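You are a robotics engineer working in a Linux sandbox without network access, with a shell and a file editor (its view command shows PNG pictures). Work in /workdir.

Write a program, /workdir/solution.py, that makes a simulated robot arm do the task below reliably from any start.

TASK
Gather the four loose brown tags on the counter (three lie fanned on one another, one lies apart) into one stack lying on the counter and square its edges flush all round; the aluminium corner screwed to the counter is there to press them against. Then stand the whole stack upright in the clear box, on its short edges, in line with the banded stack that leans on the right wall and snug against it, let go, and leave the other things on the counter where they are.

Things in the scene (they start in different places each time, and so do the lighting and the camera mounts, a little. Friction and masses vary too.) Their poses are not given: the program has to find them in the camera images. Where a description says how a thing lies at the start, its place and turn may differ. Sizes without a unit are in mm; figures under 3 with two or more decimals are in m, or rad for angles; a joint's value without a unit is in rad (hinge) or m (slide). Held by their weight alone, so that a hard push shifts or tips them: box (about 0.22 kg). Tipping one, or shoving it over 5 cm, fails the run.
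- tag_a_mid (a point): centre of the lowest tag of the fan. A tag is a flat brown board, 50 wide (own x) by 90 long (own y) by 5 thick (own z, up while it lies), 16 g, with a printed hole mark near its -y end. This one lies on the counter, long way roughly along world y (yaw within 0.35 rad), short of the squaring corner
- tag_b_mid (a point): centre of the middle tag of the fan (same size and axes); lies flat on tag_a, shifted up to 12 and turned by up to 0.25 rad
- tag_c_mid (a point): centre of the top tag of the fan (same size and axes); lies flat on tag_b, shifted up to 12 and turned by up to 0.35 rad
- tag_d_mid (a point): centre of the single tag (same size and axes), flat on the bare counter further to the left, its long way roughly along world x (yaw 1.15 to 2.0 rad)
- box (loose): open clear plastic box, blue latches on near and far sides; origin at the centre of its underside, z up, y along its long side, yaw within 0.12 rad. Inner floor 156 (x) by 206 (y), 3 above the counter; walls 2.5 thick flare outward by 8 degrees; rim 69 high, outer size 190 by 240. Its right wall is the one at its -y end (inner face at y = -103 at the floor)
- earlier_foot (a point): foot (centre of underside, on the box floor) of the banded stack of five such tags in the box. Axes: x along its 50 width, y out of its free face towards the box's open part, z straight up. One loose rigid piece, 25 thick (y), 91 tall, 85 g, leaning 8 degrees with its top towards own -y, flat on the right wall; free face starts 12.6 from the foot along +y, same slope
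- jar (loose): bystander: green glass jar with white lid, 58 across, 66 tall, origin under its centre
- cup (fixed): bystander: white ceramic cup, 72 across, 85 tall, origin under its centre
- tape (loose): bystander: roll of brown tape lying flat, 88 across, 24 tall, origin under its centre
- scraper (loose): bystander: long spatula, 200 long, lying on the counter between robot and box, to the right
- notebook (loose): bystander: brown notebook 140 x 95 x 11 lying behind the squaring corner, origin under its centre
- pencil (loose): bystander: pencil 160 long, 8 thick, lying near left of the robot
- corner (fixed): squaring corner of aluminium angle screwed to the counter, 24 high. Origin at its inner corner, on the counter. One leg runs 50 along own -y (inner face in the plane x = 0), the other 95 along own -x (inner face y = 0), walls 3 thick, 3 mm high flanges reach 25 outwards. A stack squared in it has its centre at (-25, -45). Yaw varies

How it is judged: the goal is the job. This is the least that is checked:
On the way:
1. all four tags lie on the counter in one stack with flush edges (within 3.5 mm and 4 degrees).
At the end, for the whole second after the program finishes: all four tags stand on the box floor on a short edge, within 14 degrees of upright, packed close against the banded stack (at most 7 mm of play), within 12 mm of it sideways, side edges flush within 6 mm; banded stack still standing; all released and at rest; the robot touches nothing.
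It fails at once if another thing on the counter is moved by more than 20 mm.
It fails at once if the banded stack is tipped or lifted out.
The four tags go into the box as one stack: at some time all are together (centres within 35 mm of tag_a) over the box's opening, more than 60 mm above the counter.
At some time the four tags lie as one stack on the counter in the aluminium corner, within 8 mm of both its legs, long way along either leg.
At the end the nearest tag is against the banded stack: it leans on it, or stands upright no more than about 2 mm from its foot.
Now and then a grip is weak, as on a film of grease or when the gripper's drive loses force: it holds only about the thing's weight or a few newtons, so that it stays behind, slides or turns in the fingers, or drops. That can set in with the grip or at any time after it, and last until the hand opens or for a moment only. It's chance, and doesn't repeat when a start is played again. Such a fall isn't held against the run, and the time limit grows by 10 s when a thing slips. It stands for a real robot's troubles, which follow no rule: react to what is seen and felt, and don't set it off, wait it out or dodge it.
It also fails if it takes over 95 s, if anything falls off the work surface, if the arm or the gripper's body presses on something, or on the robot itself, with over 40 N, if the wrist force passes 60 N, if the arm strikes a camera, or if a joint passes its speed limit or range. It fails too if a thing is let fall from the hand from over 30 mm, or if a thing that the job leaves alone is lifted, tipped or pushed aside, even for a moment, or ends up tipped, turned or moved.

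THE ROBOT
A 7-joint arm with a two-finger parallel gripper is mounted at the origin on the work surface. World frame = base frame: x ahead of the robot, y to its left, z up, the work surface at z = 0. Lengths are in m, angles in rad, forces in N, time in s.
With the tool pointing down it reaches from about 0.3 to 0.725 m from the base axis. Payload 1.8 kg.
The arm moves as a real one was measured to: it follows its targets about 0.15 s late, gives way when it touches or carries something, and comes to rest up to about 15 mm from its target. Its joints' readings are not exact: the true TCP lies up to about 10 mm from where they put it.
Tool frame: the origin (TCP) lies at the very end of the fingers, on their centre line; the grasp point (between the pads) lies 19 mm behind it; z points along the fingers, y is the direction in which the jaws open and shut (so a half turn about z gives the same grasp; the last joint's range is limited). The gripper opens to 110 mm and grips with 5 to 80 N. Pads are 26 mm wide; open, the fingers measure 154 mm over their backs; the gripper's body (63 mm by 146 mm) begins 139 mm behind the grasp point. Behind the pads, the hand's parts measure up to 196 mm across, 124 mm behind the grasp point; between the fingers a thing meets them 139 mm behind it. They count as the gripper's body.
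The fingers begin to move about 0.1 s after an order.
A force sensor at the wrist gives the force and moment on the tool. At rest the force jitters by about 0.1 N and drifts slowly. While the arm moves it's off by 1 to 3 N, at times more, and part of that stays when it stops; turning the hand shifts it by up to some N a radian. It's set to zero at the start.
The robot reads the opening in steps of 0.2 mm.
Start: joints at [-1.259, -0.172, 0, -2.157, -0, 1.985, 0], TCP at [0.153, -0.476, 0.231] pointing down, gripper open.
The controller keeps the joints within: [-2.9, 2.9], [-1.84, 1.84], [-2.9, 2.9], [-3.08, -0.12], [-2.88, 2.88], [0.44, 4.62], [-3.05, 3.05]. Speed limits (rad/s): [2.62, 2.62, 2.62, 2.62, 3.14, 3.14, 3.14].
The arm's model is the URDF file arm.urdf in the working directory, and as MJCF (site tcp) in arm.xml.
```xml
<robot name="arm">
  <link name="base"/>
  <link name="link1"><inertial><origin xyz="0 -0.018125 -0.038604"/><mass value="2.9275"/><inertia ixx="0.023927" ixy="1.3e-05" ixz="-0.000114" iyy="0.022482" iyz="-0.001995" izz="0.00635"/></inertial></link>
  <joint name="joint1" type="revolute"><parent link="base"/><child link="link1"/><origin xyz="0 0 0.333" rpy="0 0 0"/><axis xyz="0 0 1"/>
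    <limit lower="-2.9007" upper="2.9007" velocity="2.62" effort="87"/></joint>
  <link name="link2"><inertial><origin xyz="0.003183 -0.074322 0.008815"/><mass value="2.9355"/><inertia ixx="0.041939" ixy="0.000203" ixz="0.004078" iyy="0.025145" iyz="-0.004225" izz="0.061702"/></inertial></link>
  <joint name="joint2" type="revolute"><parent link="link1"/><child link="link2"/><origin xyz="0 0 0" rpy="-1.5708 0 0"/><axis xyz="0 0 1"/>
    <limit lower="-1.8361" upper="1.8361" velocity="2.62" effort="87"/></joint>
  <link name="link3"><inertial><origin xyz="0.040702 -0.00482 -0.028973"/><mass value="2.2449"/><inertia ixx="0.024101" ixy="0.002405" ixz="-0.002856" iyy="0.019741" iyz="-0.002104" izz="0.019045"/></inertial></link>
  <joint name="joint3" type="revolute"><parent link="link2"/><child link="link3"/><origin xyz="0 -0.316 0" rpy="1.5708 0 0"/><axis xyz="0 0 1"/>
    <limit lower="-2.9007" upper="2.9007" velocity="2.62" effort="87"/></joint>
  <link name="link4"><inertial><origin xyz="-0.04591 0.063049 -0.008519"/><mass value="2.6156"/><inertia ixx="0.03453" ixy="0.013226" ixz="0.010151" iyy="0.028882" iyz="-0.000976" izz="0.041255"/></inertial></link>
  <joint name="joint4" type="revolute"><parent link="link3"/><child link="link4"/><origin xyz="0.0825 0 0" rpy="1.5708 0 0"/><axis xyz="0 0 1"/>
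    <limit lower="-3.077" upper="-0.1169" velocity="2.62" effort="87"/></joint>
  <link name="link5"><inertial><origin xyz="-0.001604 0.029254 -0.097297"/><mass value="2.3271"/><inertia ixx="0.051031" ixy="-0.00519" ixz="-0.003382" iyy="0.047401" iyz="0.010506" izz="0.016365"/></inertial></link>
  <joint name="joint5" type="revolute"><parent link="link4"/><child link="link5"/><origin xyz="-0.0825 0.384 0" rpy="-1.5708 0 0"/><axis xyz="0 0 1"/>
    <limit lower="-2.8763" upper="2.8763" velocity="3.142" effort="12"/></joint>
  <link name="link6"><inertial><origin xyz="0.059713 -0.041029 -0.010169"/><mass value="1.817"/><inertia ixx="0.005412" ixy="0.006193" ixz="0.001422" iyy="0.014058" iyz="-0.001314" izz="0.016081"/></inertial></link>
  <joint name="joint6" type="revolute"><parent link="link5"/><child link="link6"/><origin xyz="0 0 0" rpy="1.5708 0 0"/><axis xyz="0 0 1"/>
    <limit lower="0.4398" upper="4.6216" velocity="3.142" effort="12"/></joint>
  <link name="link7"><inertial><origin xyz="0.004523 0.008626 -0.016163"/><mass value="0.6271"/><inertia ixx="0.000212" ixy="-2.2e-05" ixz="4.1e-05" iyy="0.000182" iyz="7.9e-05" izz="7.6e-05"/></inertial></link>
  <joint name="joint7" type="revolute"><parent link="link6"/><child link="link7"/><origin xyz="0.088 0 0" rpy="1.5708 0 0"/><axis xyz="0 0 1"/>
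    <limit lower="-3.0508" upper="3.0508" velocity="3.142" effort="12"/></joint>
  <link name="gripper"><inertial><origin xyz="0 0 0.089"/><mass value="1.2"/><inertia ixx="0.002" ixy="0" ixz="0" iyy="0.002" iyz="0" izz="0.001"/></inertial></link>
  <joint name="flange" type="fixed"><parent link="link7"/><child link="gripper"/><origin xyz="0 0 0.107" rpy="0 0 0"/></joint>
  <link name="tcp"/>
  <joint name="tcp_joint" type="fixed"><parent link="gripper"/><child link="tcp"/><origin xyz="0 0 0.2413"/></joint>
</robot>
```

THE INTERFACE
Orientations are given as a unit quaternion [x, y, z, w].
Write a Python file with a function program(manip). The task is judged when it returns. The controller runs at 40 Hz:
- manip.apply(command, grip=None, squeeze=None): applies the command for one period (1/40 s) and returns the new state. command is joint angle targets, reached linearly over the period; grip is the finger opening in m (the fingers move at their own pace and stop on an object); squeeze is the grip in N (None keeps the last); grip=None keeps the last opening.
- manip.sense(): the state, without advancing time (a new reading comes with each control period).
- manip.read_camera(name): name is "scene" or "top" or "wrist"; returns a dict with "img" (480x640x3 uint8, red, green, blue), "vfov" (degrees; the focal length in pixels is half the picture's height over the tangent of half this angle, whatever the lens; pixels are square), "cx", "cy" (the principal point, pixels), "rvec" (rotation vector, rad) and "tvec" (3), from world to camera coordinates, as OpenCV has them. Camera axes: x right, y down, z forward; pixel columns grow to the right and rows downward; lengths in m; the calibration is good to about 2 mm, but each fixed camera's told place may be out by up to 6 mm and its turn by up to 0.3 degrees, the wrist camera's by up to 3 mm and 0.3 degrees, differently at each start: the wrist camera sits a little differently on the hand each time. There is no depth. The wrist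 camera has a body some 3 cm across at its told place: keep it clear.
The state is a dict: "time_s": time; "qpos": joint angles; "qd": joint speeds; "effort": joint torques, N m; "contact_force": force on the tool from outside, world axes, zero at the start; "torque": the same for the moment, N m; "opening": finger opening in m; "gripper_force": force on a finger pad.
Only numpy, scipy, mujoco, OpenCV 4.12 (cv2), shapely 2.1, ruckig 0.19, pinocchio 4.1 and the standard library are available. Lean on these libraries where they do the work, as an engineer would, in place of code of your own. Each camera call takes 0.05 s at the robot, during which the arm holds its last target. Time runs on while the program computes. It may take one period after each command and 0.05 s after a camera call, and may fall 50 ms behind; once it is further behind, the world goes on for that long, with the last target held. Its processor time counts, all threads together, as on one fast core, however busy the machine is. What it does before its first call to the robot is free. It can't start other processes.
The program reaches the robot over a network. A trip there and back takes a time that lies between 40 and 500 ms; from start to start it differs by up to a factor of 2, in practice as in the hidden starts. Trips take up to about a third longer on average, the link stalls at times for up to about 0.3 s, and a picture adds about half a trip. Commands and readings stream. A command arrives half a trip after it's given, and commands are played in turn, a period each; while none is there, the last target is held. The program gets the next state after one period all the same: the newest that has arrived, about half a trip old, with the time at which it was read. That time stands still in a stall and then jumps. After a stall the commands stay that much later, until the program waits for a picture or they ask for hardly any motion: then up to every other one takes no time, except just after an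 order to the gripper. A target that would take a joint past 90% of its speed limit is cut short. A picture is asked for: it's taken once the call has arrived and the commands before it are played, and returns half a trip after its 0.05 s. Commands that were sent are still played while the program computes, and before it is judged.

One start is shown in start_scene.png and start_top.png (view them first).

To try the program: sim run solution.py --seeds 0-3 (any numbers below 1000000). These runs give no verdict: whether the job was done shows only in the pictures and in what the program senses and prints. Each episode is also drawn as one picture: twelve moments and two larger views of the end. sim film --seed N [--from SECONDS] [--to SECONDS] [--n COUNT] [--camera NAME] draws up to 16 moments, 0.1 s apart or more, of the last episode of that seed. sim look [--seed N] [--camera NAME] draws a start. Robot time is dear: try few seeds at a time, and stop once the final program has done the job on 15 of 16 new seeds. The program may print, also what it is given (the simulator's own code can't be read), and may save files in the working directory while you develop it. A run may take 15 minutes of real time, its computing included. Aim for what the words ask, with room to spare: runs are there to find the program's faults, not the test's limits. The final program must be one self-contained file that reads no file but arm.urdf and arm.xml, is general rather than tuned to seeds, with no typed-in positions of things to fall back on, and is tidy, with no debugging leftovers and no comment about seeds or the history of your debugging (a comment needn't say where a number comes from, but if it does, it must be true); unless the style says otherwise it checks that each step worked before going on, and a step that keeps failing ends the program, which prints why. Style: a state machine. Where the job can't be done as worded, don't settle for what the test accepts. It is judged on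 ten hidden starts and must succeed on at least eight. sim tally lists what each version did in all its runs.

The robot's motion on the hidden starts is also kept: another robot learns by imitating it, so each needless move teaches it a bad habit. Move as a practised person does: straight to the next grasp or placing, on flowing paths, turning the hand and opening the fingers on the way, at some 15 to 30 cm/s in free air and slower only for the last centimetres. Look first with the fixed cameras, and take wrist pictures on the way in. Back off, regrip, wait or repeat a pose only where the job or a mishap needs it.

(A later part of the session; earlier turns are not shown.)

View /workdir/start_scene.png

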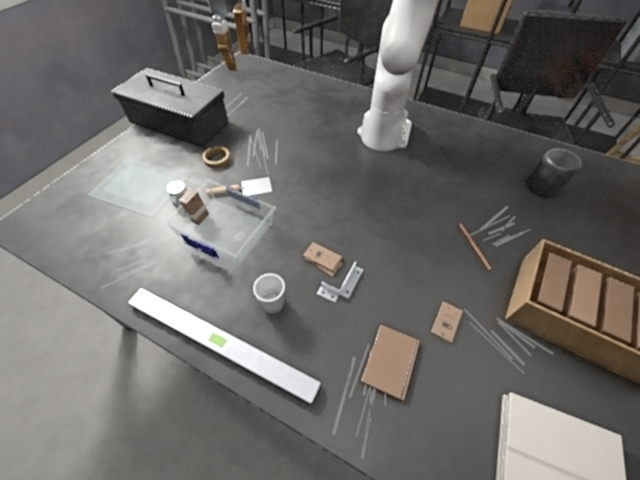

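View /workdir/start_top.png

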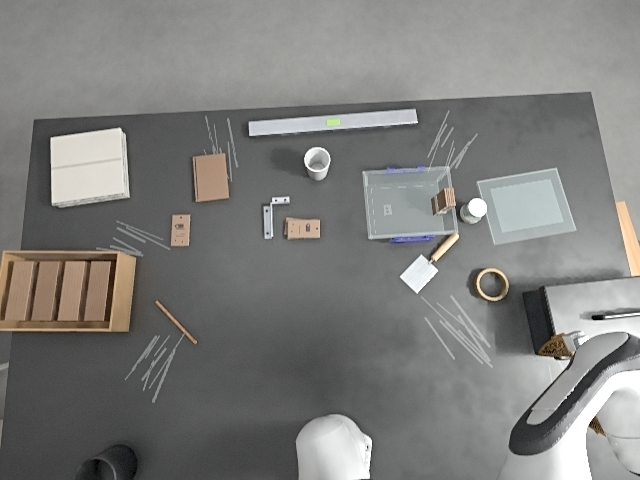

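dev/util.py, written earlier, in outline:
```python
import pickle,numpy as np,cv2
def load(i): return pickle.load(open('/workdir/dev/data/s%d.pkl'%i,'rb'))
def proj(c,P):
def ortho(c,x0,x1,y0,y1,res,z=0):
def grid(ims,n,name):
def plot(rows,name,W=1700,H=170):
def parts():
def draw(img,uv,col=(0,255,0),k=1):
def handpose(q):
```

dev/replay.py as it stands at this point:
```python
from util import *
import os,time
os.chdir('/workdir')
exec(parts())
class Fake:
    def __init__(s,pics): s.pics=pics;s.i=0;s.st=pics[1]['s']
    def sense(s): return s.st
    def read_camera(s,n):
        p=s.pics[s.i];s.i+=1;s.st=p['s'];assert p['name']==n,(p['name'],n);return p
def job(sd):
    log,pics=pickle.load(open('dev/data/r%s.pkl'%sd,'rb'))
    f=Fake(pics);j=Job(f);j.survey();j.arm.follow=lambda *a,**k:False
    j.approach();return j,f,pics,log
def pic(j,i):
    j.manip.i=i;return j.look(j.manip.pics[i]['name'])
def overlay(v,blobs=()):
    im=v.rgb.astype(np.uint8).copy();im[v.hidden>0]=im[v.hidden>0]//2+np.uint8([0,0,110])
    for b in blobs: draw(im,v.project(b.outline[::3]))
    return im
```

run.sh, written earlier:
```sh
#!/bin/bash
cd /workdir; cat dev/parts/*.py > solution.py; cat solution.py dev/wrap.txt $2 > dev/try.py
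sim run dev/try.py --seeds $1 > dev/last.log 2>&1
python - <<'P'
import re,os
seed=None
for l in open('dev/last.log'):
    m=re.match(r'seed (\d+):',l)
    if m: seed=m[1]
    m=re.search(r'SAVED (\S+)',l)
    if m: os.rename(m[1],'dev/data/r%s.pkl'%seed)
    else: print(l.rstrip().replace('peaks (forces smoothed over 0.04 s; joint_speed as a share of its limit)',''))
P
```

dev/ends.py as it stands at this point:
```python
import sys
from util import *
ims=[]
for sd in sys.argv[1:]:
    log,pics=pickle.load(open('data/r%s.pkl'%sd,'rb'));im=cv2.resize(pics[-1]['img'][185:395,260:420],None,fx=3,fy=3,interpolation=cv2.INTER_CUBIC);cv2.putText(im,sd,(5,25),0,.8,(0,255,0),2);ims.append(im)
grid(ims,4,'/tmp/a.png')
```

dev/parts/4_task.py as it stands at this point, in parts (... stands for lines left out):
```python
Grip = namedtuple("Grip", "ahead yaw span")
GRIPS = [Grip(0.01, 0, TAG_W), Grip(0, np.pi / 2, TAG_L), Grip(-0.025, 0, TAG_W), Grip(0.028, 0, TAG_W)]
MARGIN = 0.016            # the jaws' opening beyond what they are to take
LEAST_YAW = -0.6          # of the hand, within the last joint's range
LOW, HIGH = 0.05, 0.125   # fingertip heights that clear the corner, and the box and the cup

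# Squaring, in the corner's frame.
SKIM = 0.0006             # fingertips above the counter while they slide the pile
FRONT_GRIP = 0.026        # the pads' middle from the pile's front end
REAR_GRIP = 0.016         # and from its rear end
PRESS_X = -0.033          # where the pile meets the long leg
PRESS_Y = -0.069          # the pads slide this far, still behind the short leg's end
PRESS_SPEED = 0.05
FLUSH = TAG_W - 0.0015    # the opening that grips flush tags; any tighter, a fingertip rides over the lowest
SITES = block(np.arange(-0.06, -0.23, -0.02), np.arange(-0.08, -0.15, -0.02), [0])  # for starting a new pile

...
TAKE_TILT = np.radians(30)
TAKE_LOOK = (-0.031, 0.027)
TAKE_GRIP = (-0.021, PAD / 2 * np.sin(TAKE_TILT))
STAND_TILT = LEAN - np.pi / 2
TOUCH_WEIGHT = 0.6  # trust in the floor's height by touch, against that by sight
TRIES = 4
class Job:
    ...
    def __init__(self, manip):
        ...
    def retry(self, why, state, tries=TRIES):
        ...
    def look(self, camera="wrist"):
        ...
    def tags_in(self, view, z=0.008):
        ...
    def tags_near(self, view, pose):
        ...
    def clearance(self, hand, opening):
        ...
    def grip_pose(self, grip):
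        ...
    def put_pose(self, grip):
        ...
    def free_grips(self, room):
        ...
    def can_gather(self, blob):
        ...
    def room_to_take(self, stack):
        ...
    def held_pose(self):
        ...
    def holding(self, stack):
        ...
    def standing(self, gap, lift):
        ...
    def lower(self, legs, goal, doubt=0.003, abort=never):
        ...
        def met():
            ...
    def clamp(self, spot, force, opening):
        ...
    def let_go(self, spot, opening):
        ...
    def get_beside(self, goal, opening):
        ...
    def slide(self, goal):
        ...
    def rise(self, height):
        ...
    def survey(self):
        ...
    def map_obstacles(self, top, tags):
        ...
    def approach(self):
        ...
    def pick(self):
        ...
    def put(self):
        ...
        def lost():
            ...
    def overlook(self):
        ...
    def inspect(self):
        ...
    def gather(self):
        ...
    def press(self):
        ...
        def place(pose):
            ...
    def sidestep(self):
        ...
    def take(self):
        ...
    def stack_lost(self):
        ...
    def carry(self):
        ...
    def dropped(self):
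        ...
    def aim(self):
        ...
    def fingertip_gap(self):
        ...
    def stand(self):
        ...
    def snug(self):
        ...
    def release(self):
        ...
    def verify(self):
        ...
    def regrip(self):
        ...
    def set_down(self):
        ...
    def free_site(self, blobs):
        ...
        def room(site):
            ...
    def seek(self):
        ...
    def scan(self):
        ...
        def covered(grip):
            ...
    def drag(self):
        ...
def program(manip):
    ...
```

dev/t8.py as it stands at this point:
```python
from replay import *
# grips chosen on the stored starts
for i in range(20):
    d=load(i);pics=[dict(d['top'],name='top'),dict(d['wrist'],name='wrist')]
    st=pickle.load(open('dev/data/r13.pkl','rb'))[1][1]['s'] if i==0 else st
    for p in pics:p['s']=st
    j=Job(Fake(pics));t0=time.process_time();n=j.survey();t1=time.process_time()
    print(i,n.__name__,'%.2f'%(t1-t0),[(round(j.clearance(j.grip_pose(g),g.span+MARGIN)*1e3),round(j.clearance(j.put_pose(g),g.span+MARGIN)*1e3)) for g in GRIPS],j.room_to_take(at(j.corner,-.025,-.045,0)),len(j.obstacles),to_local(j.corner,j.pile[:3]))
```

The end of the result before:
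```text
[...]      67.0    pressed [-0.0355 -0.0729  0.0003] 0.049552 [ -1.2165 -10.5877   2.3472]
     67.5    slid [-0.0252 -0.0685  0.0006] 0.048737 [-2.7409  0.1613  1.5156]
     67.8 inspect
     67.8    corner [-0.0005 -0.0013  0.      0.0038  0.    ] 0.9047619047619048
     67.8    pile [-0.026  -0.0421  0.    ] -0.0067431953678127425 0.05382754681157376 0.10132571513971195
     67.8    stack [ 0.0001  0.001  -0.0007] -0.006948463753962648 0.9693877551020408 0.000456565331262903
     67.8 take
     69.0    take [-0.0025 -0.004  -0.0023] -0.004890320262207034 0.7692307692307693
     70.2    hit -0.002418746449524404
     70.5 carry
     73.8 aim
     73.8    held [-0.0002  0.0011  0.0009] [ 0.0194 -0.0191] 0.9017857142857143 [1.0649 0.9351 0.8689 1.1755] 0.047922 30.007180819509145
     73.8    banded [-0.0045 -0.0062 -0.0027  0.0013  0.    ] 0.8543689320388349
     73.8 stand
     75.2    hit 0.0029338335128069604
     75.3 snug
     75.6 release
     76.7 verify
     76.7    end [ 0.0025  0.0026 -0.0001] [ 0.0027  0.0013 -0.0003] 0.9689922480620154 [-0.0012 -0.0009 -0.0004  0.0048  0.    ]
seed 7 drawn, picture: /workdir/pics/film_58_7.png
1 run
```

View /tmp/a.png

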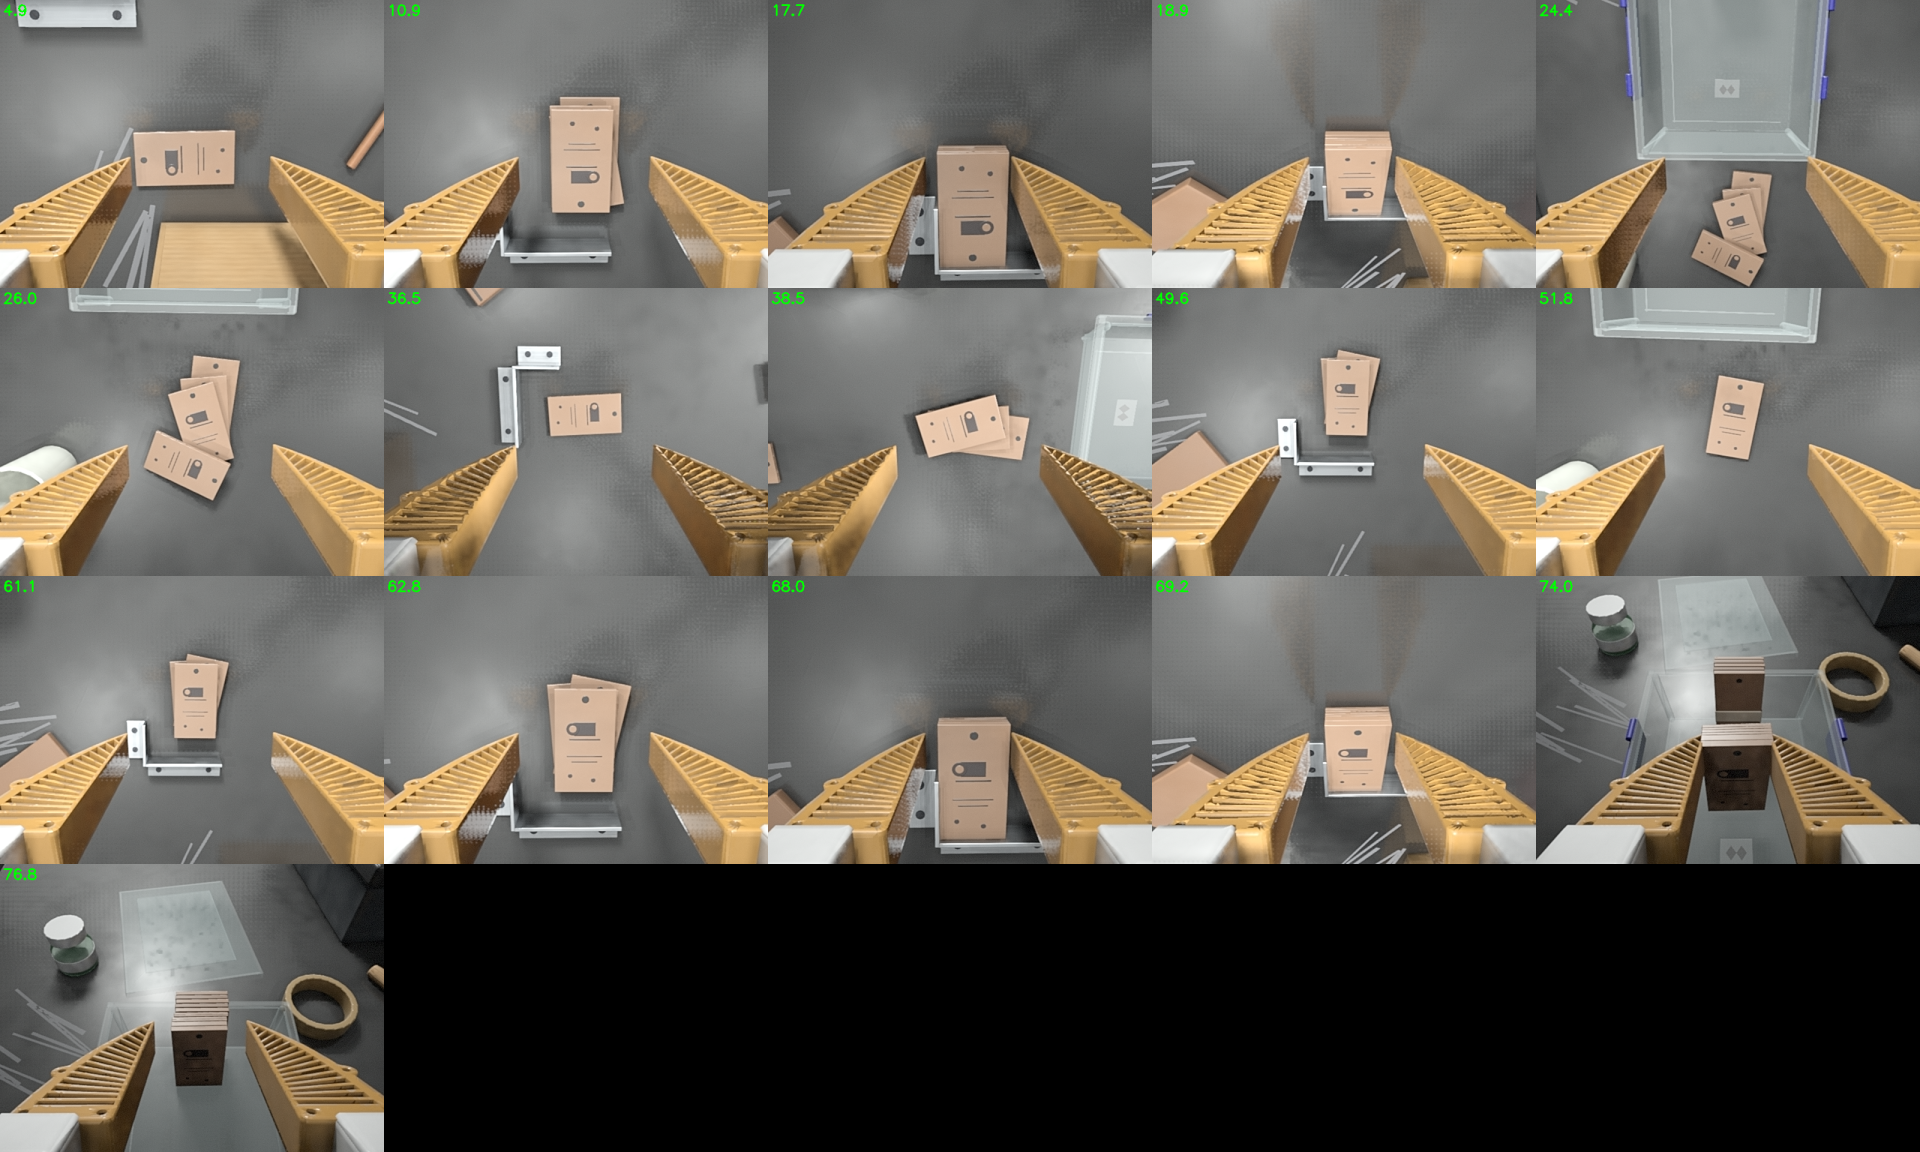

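```bash
cd /workdir; cat > dev/p_pos.txt <<'P'

_carry=Job.carry;_once=[1]
def _c(self):
    if not _once: return _carry(self)
    _once.pop();arm=self.arm;n=[0];step=arm.step
    def st(pose,blocked=False):
        if n[0] or to_local(self.box,pose[:3])[1]<_Y: n[0]+=1
        if n[0]==1: print('INDUCED: loose');arm.opening=0.051
        if n[0]==13: arm.opening=TAG_W-0.012;del arm.step
        step(pose,blocked)
    arm.step=st
    return _carry(self)
_c.__name__='carry';Job.carry=_c
P
cat > dev/wr.py <<'P'
import sys
from util import *
log,pics=pickle.load(open('data/r%s.pkl'%sys.argv[1],'rb'));ims=[]
for p in pics[2:]:
    if p['name']=='wrist':
        im=p['img'].copy();cv2.putText(im,'%.1f'%p['s']['time_s'],(5,25),0,.8,(0,255,0),2);ims.append(cv2.resize(im,None,fx=.6,fy=.6,interpolation=cv2.INTER_AREA))
grid(ims,5,'/tmp/a.png')
P
(cat dev/p_pos.txt; echo "_Y=0.085") > /tmp/p.txt; dev/run.sh 4 /tmp/p.txt | cut -c1-200 | grep -v "seen top\|seen scene"; cd dev; python wr.py 4
```

View /tmp/a.png

```text
seed 4: ran (62.14 s, 0.37 s of it while the program computed)
  : {'wrist_N': 10.38, 'joint_speed': 0.45}
  printed:
      0.0 survey
      0.0 approach
      4.2    tag [ 0.0103 -0.0006  0.0009  0.0212 -0.    ] 1.0 Grip(ahead=0.01, yaw=0, span=0.05)
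      4.2 pick
      5.5    hit 0.0005726343800841696
      5.9 put
      8.1    hit 1.772220652659917e-07
      8.3 inspect
      8.3    corner [-0.0026  0.0007  0.0002  0.0186  0.    ] 0.9375
      8.3    pile [-0.0751 -0.079   0.    ] 0.21155337262585144 0.05816364505165772 0.10690590125494413
      8.3 gather
      8.3    room 0.029903534129704805
      9.2    hit -0.00024637274708187414
     10.8 press
     11.5    carried 0.048737 10.618604980409145 [ 1.1787  0.3985 -0.5878] -0.033 [-0.033  -0.0886  0.0006]
     12.2    pressed [-0.0344 -0.0735  0.001 ] 0.049552 [ 0.8968 -5.8317  0.3794]
     12.8    slid [-0.0251 -0.0695  0.0013] 0.048737 [-1.0429 -0.8498  0.6032]
     13.1 inspect
     13.1    corner [-0.     -0.0018 -0.0001  0.0003  0.    ] 0.9529411764705882
     13.1    pile [-0.0259 -0.0406  0.    ] -0.0032339253045938765 0.053586778570491655 0.1011821665781326
     13.1    stack [ 0.0002 -0.0003  0.0003] -0.008571603851479884 0.95 0.0
     13.1 take
     14.3    take [-0.0033 -0.0024 -0.0034] -0.0016162185545326169 0.7980769230769231
     15.4    hit -0.001093407779572105
     15.8 carry
     17.7 INDUCED: loose
     18.5 the stack slipped out of the fingers; going on with 'seek'
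     18.5 seek
     20.7    seen wrist [-0.125  -0.3213] 0.07 0.071 0.117 False
     20.7 scan
     21.9    top tag [ 0.522  -0.1062  0.0013  0.05    0.    ] [(Grip(ahead=0, yaw=1.5707963267948966, span=0.09), 1)]
     21.9 pick
     25.6    hit 0.0008277697419238859
     25.9 put
     30.4    hit -0.014301485877115033
     30.6 seek
     32.1    seen wrist [-0.1209 -0.3053] -0.99 0.045 0.058 False
     32.1    seen wrist [-0.0694 -0.0842] 0.12 0.068 0.093 True
     32.1 scan
     34.1    top tag [ 0.515  -0.1267  0.0013  0.2     0.    ] [(Grip(ahead=0, yaw=1.5707963267948966, span=0.09), 0), (Grip(ahead=0.028, yaw=0, span=0.05), 0)]
     34.1 pick
     36.9    hit -0.004250222814076086
     37.2 put
     41.3    hit -0.00022073548337840296
     41.5 seek
     43.0    seen wrist [-0.0693 -0.0841] 0.12 0.068 0.095 True
     43.0 overlook
     46.2 inspect
     46.2    corner [ 0.0002  0.0006 -0.0001 -0.0002  0.    ] 0.8681318681318682
     46.2    pile [-0.0695 -0.0778  0.    ] -0.05884848386612812 0.07364756180407828 0.10045287259271649
     46.2 gather
     46.2    room 0.009155686306684889
     47.5    hit 0.00011380416681831037
     49.0 press
     49.9    carried 0.048737 13.419436215190217 [ 0.0793  0.6914 -0.1738] -0.033 [-0.033  -0.082   0.0006]
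     50.4    pressed [-0.0337 -0.0739  0.0006] 0.049552 [-0.7156 -2.9739  0.6033]
     51.1    slid [-0.0272 -0.0743  0.0015] 0.048737 [-0.1171 -3.1632 -0.4523]
     51.4 inspect
     51.4    corner [-0.0004 -0.0007 -0.0001 -0.0007  0.    ] 0.9534883720930233
     51.4    pile [-0.0265 -0.0405  0.    ] 0.005777458475427155 0.054178562709114364 0.10212718180461744
     51.4    stack [ 0.0004 -0.0002 -0.0033] -0.01579031942941586 0.9148936170212766 0.0
     51.4 take
     52.7    take [-0.0034 -0.0032 -0.0021] 0.0047604065548271235 0.8269230769230769
     54.0    hit -0.003947937794349519
     54.3 carry
     57.4 aim
     57.4    held [-0.0006  0.0006  0.0003] [ 0.0167 -0.0171] 0.9464285714285714 [0.9818 0.9913 1.0087 1.0877] 0.047596 30.005987775423648
     57.4    banded [ 0.0035 -0.0042 -0.0031  0.0076  0.    ] 0.86
     57.4 stand
     59.0    hit 0.0019659286730177444
     59.1 snug
     59.4 release
     60.5 verify
     60.5    end [ 0.0028  0.0018 -0.0002] [ 0.0028 -0.0003 -0.0005] 0.9147286821705426 [-0.0014  0.001   0.0003  0.0049 -0.    ]
seed 4 drawn, picture: /workdir/pics/film_59_4.png
1 run
```

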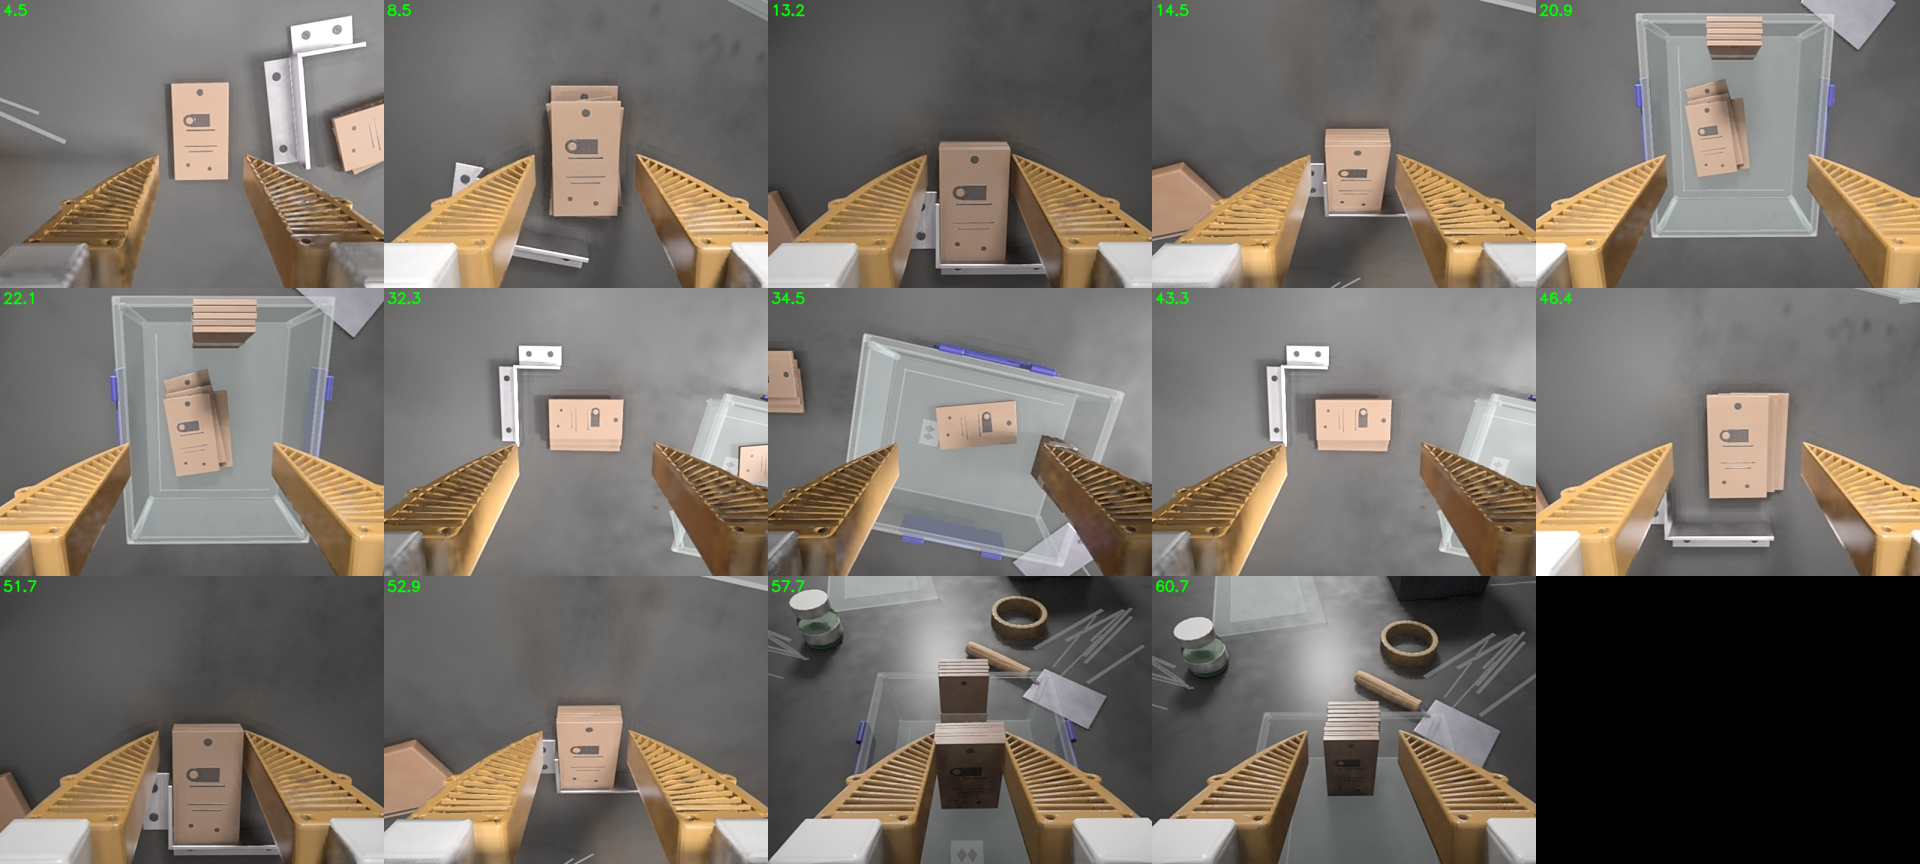

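```bash
cd /workdir; sed -i 's/^REAR_GRIP = 0.016 /REAR_GRIP = 0.014 /' dev/parts/4_task.py; (cat dev/p_pos.txt; cat <<'P'
_Y=0.085
_fg=Job.free_grips;_o2=[1]
def _f(self,room):
    if self.scattered and _o2: _o2.pop();print('INDUCED: no grips');return []
    return _fg(self,room)
Job.free_grips=_f
_sn=Job.snug;_o3=[1]
def _s(self):
    if not _o3: return _sn(self)
    _o3.pop();print('INDUCED: gap');self.arm.follow([Leg(self.standing(0.012,0.0008),0.03,ramp=0.15)]);return self.release
_s.__name__='snug';Job.snug=_s
P
) > /tmp/p.txt; dev/run.sh 18 /tmp/p.txt | cut -c1-200 | grep -v "seen top\|seen scene"; cd dev; python wr.py 18
```

View /tmp/a.png

```text
seed 18: ran (114.02 s, 0.92 s of it while the program computed)
  : {'wrist_N': 8.92, 'joint_speed': 0.5}
  printed:
      0.0 survey
      0.0 approach
      4.0    tag [ 0.0056 -0.0019  0.0007  0.0141 -0.    ] 0.9895833333333334 Grip(ahead=0.01, yaw=0, span=0.05)
      4.0 pick
      5.5    hit 0.00011190407233319642
      5.8 put
      6.6    hit 0.03612525951328317
      6.6 the tag slipped out of the fingers; going on with 'seek'
      6.6 seek
      8.1    seen wrist [-0.2185  0.1867] -1.44 0.051 0.09 False
      8.1 scan
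      9.3 INDUCED: no grips
      9.3    top tag [0.3929 0.3105 0.0008 1.7    0.    ] []
      9.3 a stray tag lies too close to something to be taken; going on with 'drag'
      9.3 drag
     12.5    hit -0.013190382653320464
     13.7 seek
     15.7    seen wrist [-0.213   0.1844] -1.45 0.05 0.09 False
     15.7 scan
     17.0    top tag [0.3978 0.3091 0.0008 1.7    0.    ] [(Grip(ahead=0.01, yaw=0, span=0.05), 0), (Grip(ahead=0, yaw=1.5707963267948966, span=0.09), 0), (Grip(ahead=-0.025, yaw=0, span=0.05), 0), (G
     17.0 pick
     19.7    hit -0.007282836171198785
     20.0 put
     24.0    hit 0.0006961971525242666
     24.3 seek
     26.0    seen wrist [-0.0728 -0.0822] 0.24 0.063 0.109 True
     26.0 overlook
     28.1 inspect
     28.1    corner [-0.0019 -0.0031  0.0001  0.0127  0.    ] 0.8625
     28.1    pile [-0.0736 -0.0737  0.    ] 0.2691328017301194 0.06419784102077791 0.1111404285306787
     28.1 gather
     28.1    room 0.019830306497058595
     29.4    hit -0.00013408185513840635
     31.0 press
     31.8    carried 0.048737 11.102887368751908 [ 0.0629 -0.7198  0.2953] -0.060000000000000026 [-0.06   -0.0949  0.0006]
     33.2    pressed [-0.0587 -0.0721  0.0012] 0.049552 [ 0.8013 -7.9588  0.2939]
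     34.4    slid [-0.0278 -0.0696  0.0014] 0.048737 [-0.928  -1.1776  0.4755]
     34.6 inspect
     34.6    corner [-0.0007 -0.0005 -0.0002  0.0041 -0.    ] 0.9529411764705882
     34.6    pile [-0.0258 -0.0408 -0.    ] -0.017916522067904204 0.05328346334769307 0.10198983387102095
     34.6    stack [ 0.0003  0.0001 -0.0005] -0.016542687956586602 0.9215686274509803 0.0
     34.6 sidestep
     34.6    sidestep [-0.044 -0.001  0.   ]
     36.3 take
     37.4    take [-0.0002 -0.0031 -0.0025] 0.013705793656060672 0.8173076923076923
     38.6    hit -0.003282826859191958
     39.0 carry
     40.9 INDUCED: loose
     41.7 the stack slipped out of the fingers; going on with 'seek'
     41.7 seek
     43.8    seen wrist [-0.0248 -0.3642] -0.91 0.112 0.168 False
     43.8 scan
     44.9    top tag [ 0.6105 -0.2177  0.0005  0.35    0.    ] [(Grip(ahead=0, yaw=1.5707963267948966, span=0.09), 1)]
     44.9 pick
     48.8    hit 0.002652840236752811
     49.1 put
     53.6    hit -0.014648636748795098
     53.9 seek
     55.4    seen wrist [-0.0664 -0.1451] 0.08 0.069 0.096 True
     55.4    seen wrist [-0.0276 -0.3383] -1.39 0.059 0.122 False
     55.4 scan
     57.2    top tag [ 0.595  -0.2391  0.0005  0.7     0.    ] []
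     57.2 a stray tag lies too close to something to be taken; going on with 'drag'
     57.2 drag
     60.8    hit -0.005847925295212976
     62.0 seek
     63.9    seen wrist [-0.0707 -0.151 ] 0.12 0.065 0.098 True
     63.9    seen wrist [-0.0436 -0.3617] -0.57 0.1 0.131 False
     63.9 scan
     65.0    top tag [ 0.5692 -0.2226  0.0005  0.7     0.    ] [(Grip(ahead=0, yaw=1.5707963267948966, span=0.09), 0), (Grip(ahead=-0.025, yaw=0, span=0.05), 1)]
     65.0 pick
     69.1    hit -0.0027723505165990385
     69.4 put
     73.6    hit -0.004777907235751191
     73.8 seek
     75.3    seen wrist [-0.0626 -0.146 ] 0.1 0.075 0.098 True
     75.3    seen wrist [-0.0531 -0.3475] -1.26 0.051 0.074 False
     75.3 scan
     77.4    top tag [ 0.5352 -0.2588  0.0005 -0.4916  0.    ] [(Grip(ahead=0, yaw=1.5707963267948966, span=0.09), 0)]
     77.4 pick
     80.4    hit -0.003272391564278267
     80.7 put
     84.5    hit 0.0003555300277453856
     84.7 seek
     86.2    seen wrist [-0.0631 -0.1451] 0.07 0.076 0.099 True
     86.2 overlook
     89.4 inspect
     89.4    corner [-0.0005 -0.0008  0.     -0.0245  0.    ] 0.967741935483871
     89.4    pile [-0.0606 -0.1402 -0.    ] 0.08289192825337435 0.07838703778185341 0.10294729555054018
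     89.4 gather
     89.4    room 0.0
     90.7    hit 0.00024834724516931345
     92.6 the pile lay too close to something to be patted; going on with 'inspect'
     92.6 inspect
     92.6    corner [0. 0. 0. 0. 0.] 0.0
     92.6    pile [-0.0725 -0.0655 -0.    ] -0.02478005801383585 0.07685860576160963 0.11048253726132322
     92.6 gather
     92.6    room 0.01314805000892884
     95.5 press
     96.0    carried 0.048737 11.660071956435338 [ 0.3496 -0.1685 -0.5335] -0.05700000000000002 [-0.057  -0.0943  0.0006]
     96.9    pressed [-0.0604 -0.0737  0.0009] 0.049552 [-1.471  -8.1377  1.573 ]
     97.9    slid [-0.0263 -0.0706  0.0015] 0.048737 [-0.4253 -1.8803  0.1637]
     98.2 inspect
     98.2    corner [ 0.0004  0.0008 -0.0001  0.0243 -0.    ] 0.9529411764705882
     98.2    pile [-0.0256 -0.0407 -0.    ] -0.018415144708784557 0.05361095181190312 0.10233311583763313
     98.2    stack [ 0.0002 -0.0001 -0.0012] -0.016479860452313973 0.8461538461538461 0.0
     98.2 sidestep
     98.2    sidestep [-0.044 -0.001 -0.   ]
     99.7 take
    100.8    take [-0.0027 -0.0031 -0.0028] 0.004047400745697198 0.8461538461538461
    102.0    hit -0.0027751413959919476
    102.3 carry
    105.3 aim
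    105.3    held [-0.0004  0.0002  0.0017] [ 0.0133 -0.0201] 0.6576576576576577 [1.0482 1.0393 0.9516 0.9607] 0.047596 29.957083468849603
    105.3    swung [-0.0008 -0.0011  0.001 ] [ 0.0109 -0.0574] 0.8108108108108109
    105.3    banded [ 0.0031 -0.0065 -0.     -0.0015  0.    ] 0.7735849056603774
    105.3 stand
    106.9    hit 0.001890464448523227
    107.0 snug
    107.0 INDUCED: gap
    107.3 release
    108.5 verify
    108.5    end [ 0.0007  0.0123 -0.0011] [ 0.0007  0.0022 -0.0032] 0.8604651162790697 [-0.0012 -0.0023 -0.0019  0.0017  0.    ]
    108.5 the stack is not snug against the banded one; going on with 'regrip'
    108.5 regrip
    110.5 snug
    110.9 release
    112.0 verify
    112.0    end [-0.0006  0.0001  0.    ] [-0.0006  0.0001  0.    ] 0.9844961240310077 [ 0.0001  0.0016 -0.0006 -0.0017 -0.    ]
seed 18 drawn, picture: /workdir/pics/film_60_18.png
1 run
```

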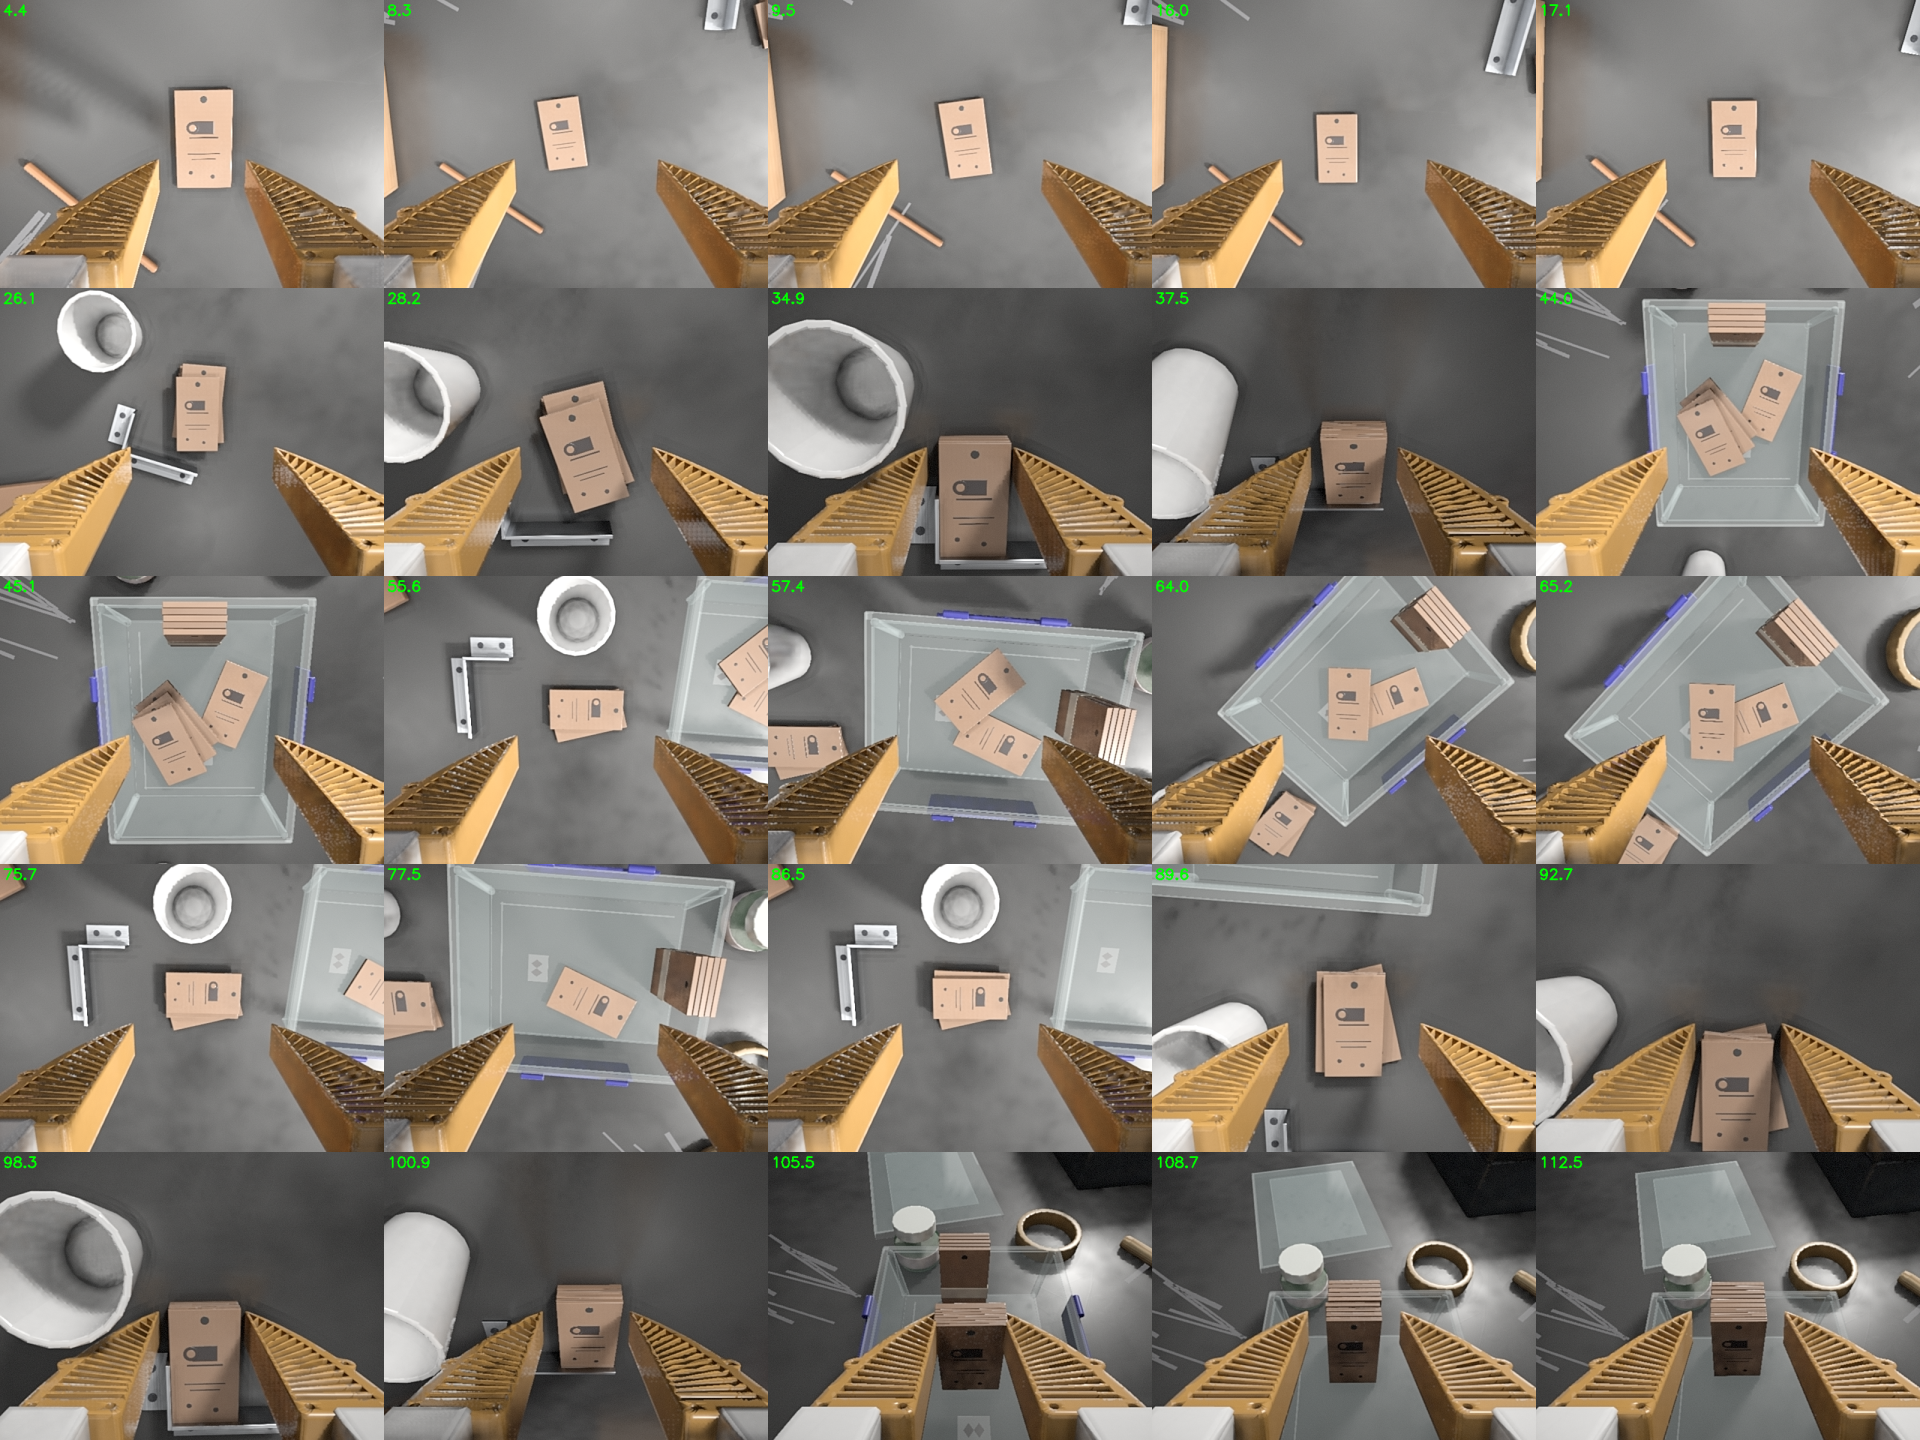

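```bash
cd /workdir/dev; cat > t12.py <<'P'
from replay import *
st=pickle.load(open('dev/data/r13.pkl','rb'))[1][1]['s']
for i in range(20):
    d=load(i);pics=[dict(d['top'],name='top',s=st),dict(d['wrist'],name='wrist',s=st)]
    j=Job(Fake(pics));j.survey();cup=[s for s,h in j.obstacles if h==CUP_H]
    c=np.r_[np.array(cup[0].centroid.coords[0]),0] if cup else np.zeros(3)*np.nan
    rim=j.obstacles[0][0];sq=at(j.corner,-.025,-.045,0)
    allo=j.obstacles;j.obstacles=[o for o in allo if o[1]>.05]
    print(i,'cup',c[:2],to_local(j.corner,c)[:2],'d fan %.3f'%np.linalg.norm(c[:2]-j.pile[:2]),'final %.0f open %.0f'%tuple(1e3*j.clearance(at(j.corner,-.025,-.069,0),o) for o in (.05,.066)),'take',[round(1e3*j.clearance(at(sq,0,*p,tilt=TAKE_TILT),.066)) for p in (TAKE_LOOK,TAKE_GRIP)],'box %.3f'%rim.distance(shapely.Point(sq[:2])),j.corner[[0,1,3]])
print()
for sd in (4,6,7,14,15,16,17,18,19):
    j,f,pics,log=job(sd)
    for i,p in enumerate(pics):
        if p['name']=='wrist' and abs(handpose(p['s']['qpos'])[0][4]+.91)<.08 and p['s']['opening']<.05:
            v=pic(j,i);hand=j.arm.measured();h=np.array([0,*(-np.array([0,TAKE_GRIP[0],TAKE_GRIP[1]+.001])@turn(0,TAKE_TILT))[1:],0,-TAKE_TILT]);g=at(hand,*h)
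            s,su=fit_upright(v,g,[0.0005, 0.0015, 0.0015, 0.01, 0.02]);s2,su2=fit_upright(v,g,[0.0005, 0.003, 0.003, 0.01, 0.03],.004);s3,su3=fit_swung(v,g,to_world(hand,[0,0,.008]))
            print(sd,*[(to_local(g,x[:3])*1e3).round(1).tolist()+[round(x[4]-g[4],3),round(u,2)] for x,u in ((s,su),(s2,su2),(s3,su3))])
P
python t12.py | grep -v " tag " | sed 's/np.float64//g'
```

```text
0 cup [0.7874 0.032 ] [ 0.1929 -0.2243] d fan 0.312 final 177 open 171 take [143, 142] box 0.285 [0.5791 0.2421 0.0709]
1 cup [0.7185 0.0104] [ 0.1953 -0.2879] d fan 0.332 final 221 open 220 take [185, 183] box 0.260 [0.5049 0.2849 0.0651]
2 cup [0.754  0.0797] [ 0.1569 -0.1853] d fan 0.256 final 124 open 118 take [92, 91] box 0.185 [0.594  0.2623 0.0164]
3 cup [0.7615 0.0225] [ 0.1765 -0.1991] d fan 0.263 final 148 open 142 take [116, 115] box 0.246 [ 0.5912  0.2269 -0.0307]
4 cup [0.7755 0.0442] [ 0.1701 -0.1903] d fan 0.268 final 125 open 124 take [90, 87] box 0.173 [0.5891 0.2185 0.0897]
5 cup [0.7304 0.0527] [ 0.0911 -0.1444] d fan 0.176 final 48 open 43 take [15, 15] box 0.192 [0.6339 0.1936 0.038 ]
6 cup [0.7274 0.0137] [ 0.079  -0.1302] d fan 0.143 final 29 open 24 take [0, 0] box 0.213 [ 0.6619  0.1512 -0.1011]
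7 cup [0.7684 0.0107] [ 0.1722 -0.2959] d fan 0.323 final 218 open 214 take [177, 176] box 0.418 [ 0.61    0.3143 -0.046 ]
8 cup [0.7689 0.0329] [ 0.1809 -0.1616] d fan 0.267 final 130 open 123 take [106, 106] box 0.206 [ 0.5987  0.2057 -0.0639]
9 cup [0.7786 0.0554] [ 0.1883 -0.1814] d fan 0.276 final 147 open 140 take [119, 119] box 0.306 [ 0.5912  0.2378 -0.0051]
10 cup [0.7507 0.0186] [ 0.0602 -0.1666] d fan 0.148 final 52 open 50 take [8, 6] box 0.214 [0.6774 0.1798 0.0799]
11 cup [nan nan] [nan nan] d fan nan final 116 open 116 take [81, 79] box 0.166 [ 0.4724  0.2708 -0.0325]
12 cup [0.7687 0.037 ] [ 0.2341 -0.0951] d fan 0.309 final 157 open 156 take [121, 119] box 0.207 [ 0.5479  0.1598 -0.1217]
13 cup [0.7873 0.0376] [ 0.1673 -0.1837] d fan 0.250 final 131 open 125 take [101, 100] box 0.309 [ 0.6294  0.2294 -0.0501]
14 cup [ 0.7739 -0.0392] [ 0.172  -0.1806] d fan 0.268 final 107 open 107 take [72, 70] box 0.145 [0.5897 0.1289 0.0703]
15 cup [0.7848 0.0772] [ 0.1865 -0.1426] d fan 0.254 final 96 open 94 take [61, 58] box 0.143 [0.5874 0.2044 0.0804]
16 cup [0.7493 0.0736] [ 0.15   -0.1168] d fan 0.219 final 84 open 76 take [71, 71] box 0.218 [ 0.6085  0.2013 -0.075 ]
17 cup [0.7536 0.1053] [ 0.1642 -0.1209] d fan 0.239 final 99 open 91 take [85, 85] box 0.247 [ 0.5971  0.236  -0.0612]
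18 cup [ 0.6386 -0.0106] [ 0.0443 -0.1276] d fan 0.125 final 11 open 10 take [0, 0] box 0.188 [ 0.6002  0.1189 -0.0454]
19 cup [0.7595 0.0655] [ 0.218  -0.2594] d fan 0.331 final 219 open 213 take [184, 183] box 0.277 [0.5153 0.3004 0.1059]

4 [-0.6, -1.7, 3.0, (0.056), (0.56)] [-0.6, 0.7, 4.2, (-0.017), (0.94)] [-0.6, 0.7, 4.2, (-0.017), (0.95)]
6 [-0.8, 0.1, 3.5, (-0.026), (0.85)] [-1.1, -0.7, 4.1, (-0.03), (0.84)] [-1.1, -0.9, 4.2, (-0.031), (0.84)]
7 [-0.3, 0.9, 1.4, (0.043), (0.59)] [-0.2, 1.2, 3.3, (-0.019), (0.88)] [-0.2, 1.2, 3.4, (-0.019), (0.88)]
14 [-0.4, 2.9, 0.8, (-0.019), (0.98)] [-0.5, 3.2, 0.7, (-0.018), (0.97)] [-0.4, 3.3, 0.6, (-0.018), (0.97)]
15 [-0.2, 2.1, 0.4, (-0.01), (1.0)] [-0.1, 2.4, 0.2, (-0.009), (1.0)] [-0.2, 2.4, 0.2, (-0.009), (1.0)]
16 [-0.6, 2.1, 1.3, (0.067), (0.79)] [-0.4, 1.8, 4.4, (-0.021), (0.98)] [-0.4, 1.7, 4.4, (-0.022), (0.98)]
17 [0.1, 0.4, 0.7, (0.004), (0.3)] [-3.1, -1.0, 5.1, (-0.051), (0.45)] [-8.2, 3.2, -4.9, (-0.155), (0.52)]
17 [-0.8, -0.1, 3.6, (0.009), (0.7)] [-1.0, 1.8, 3.6, (-0.021), (0.96)] [-1.0, 1.8, 3.6, (-0.022), (0.96)]
18 [-0.5, -0.3, 2.5, (0.043), (0.68)] [-0.1, -1.9, 6.0, (-0.031), (0.76)] [-0.6, -1.0, 3.7, (-0.057), (0.82)]
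19 [-0.5, 2.1, 0.5, (-0.021), (0.93)] [-0.5, 2.2, 0.4, (-0.02), (0.92)] [-0.6, 2.5, 0.2, (-0.02), (0.92)]
```

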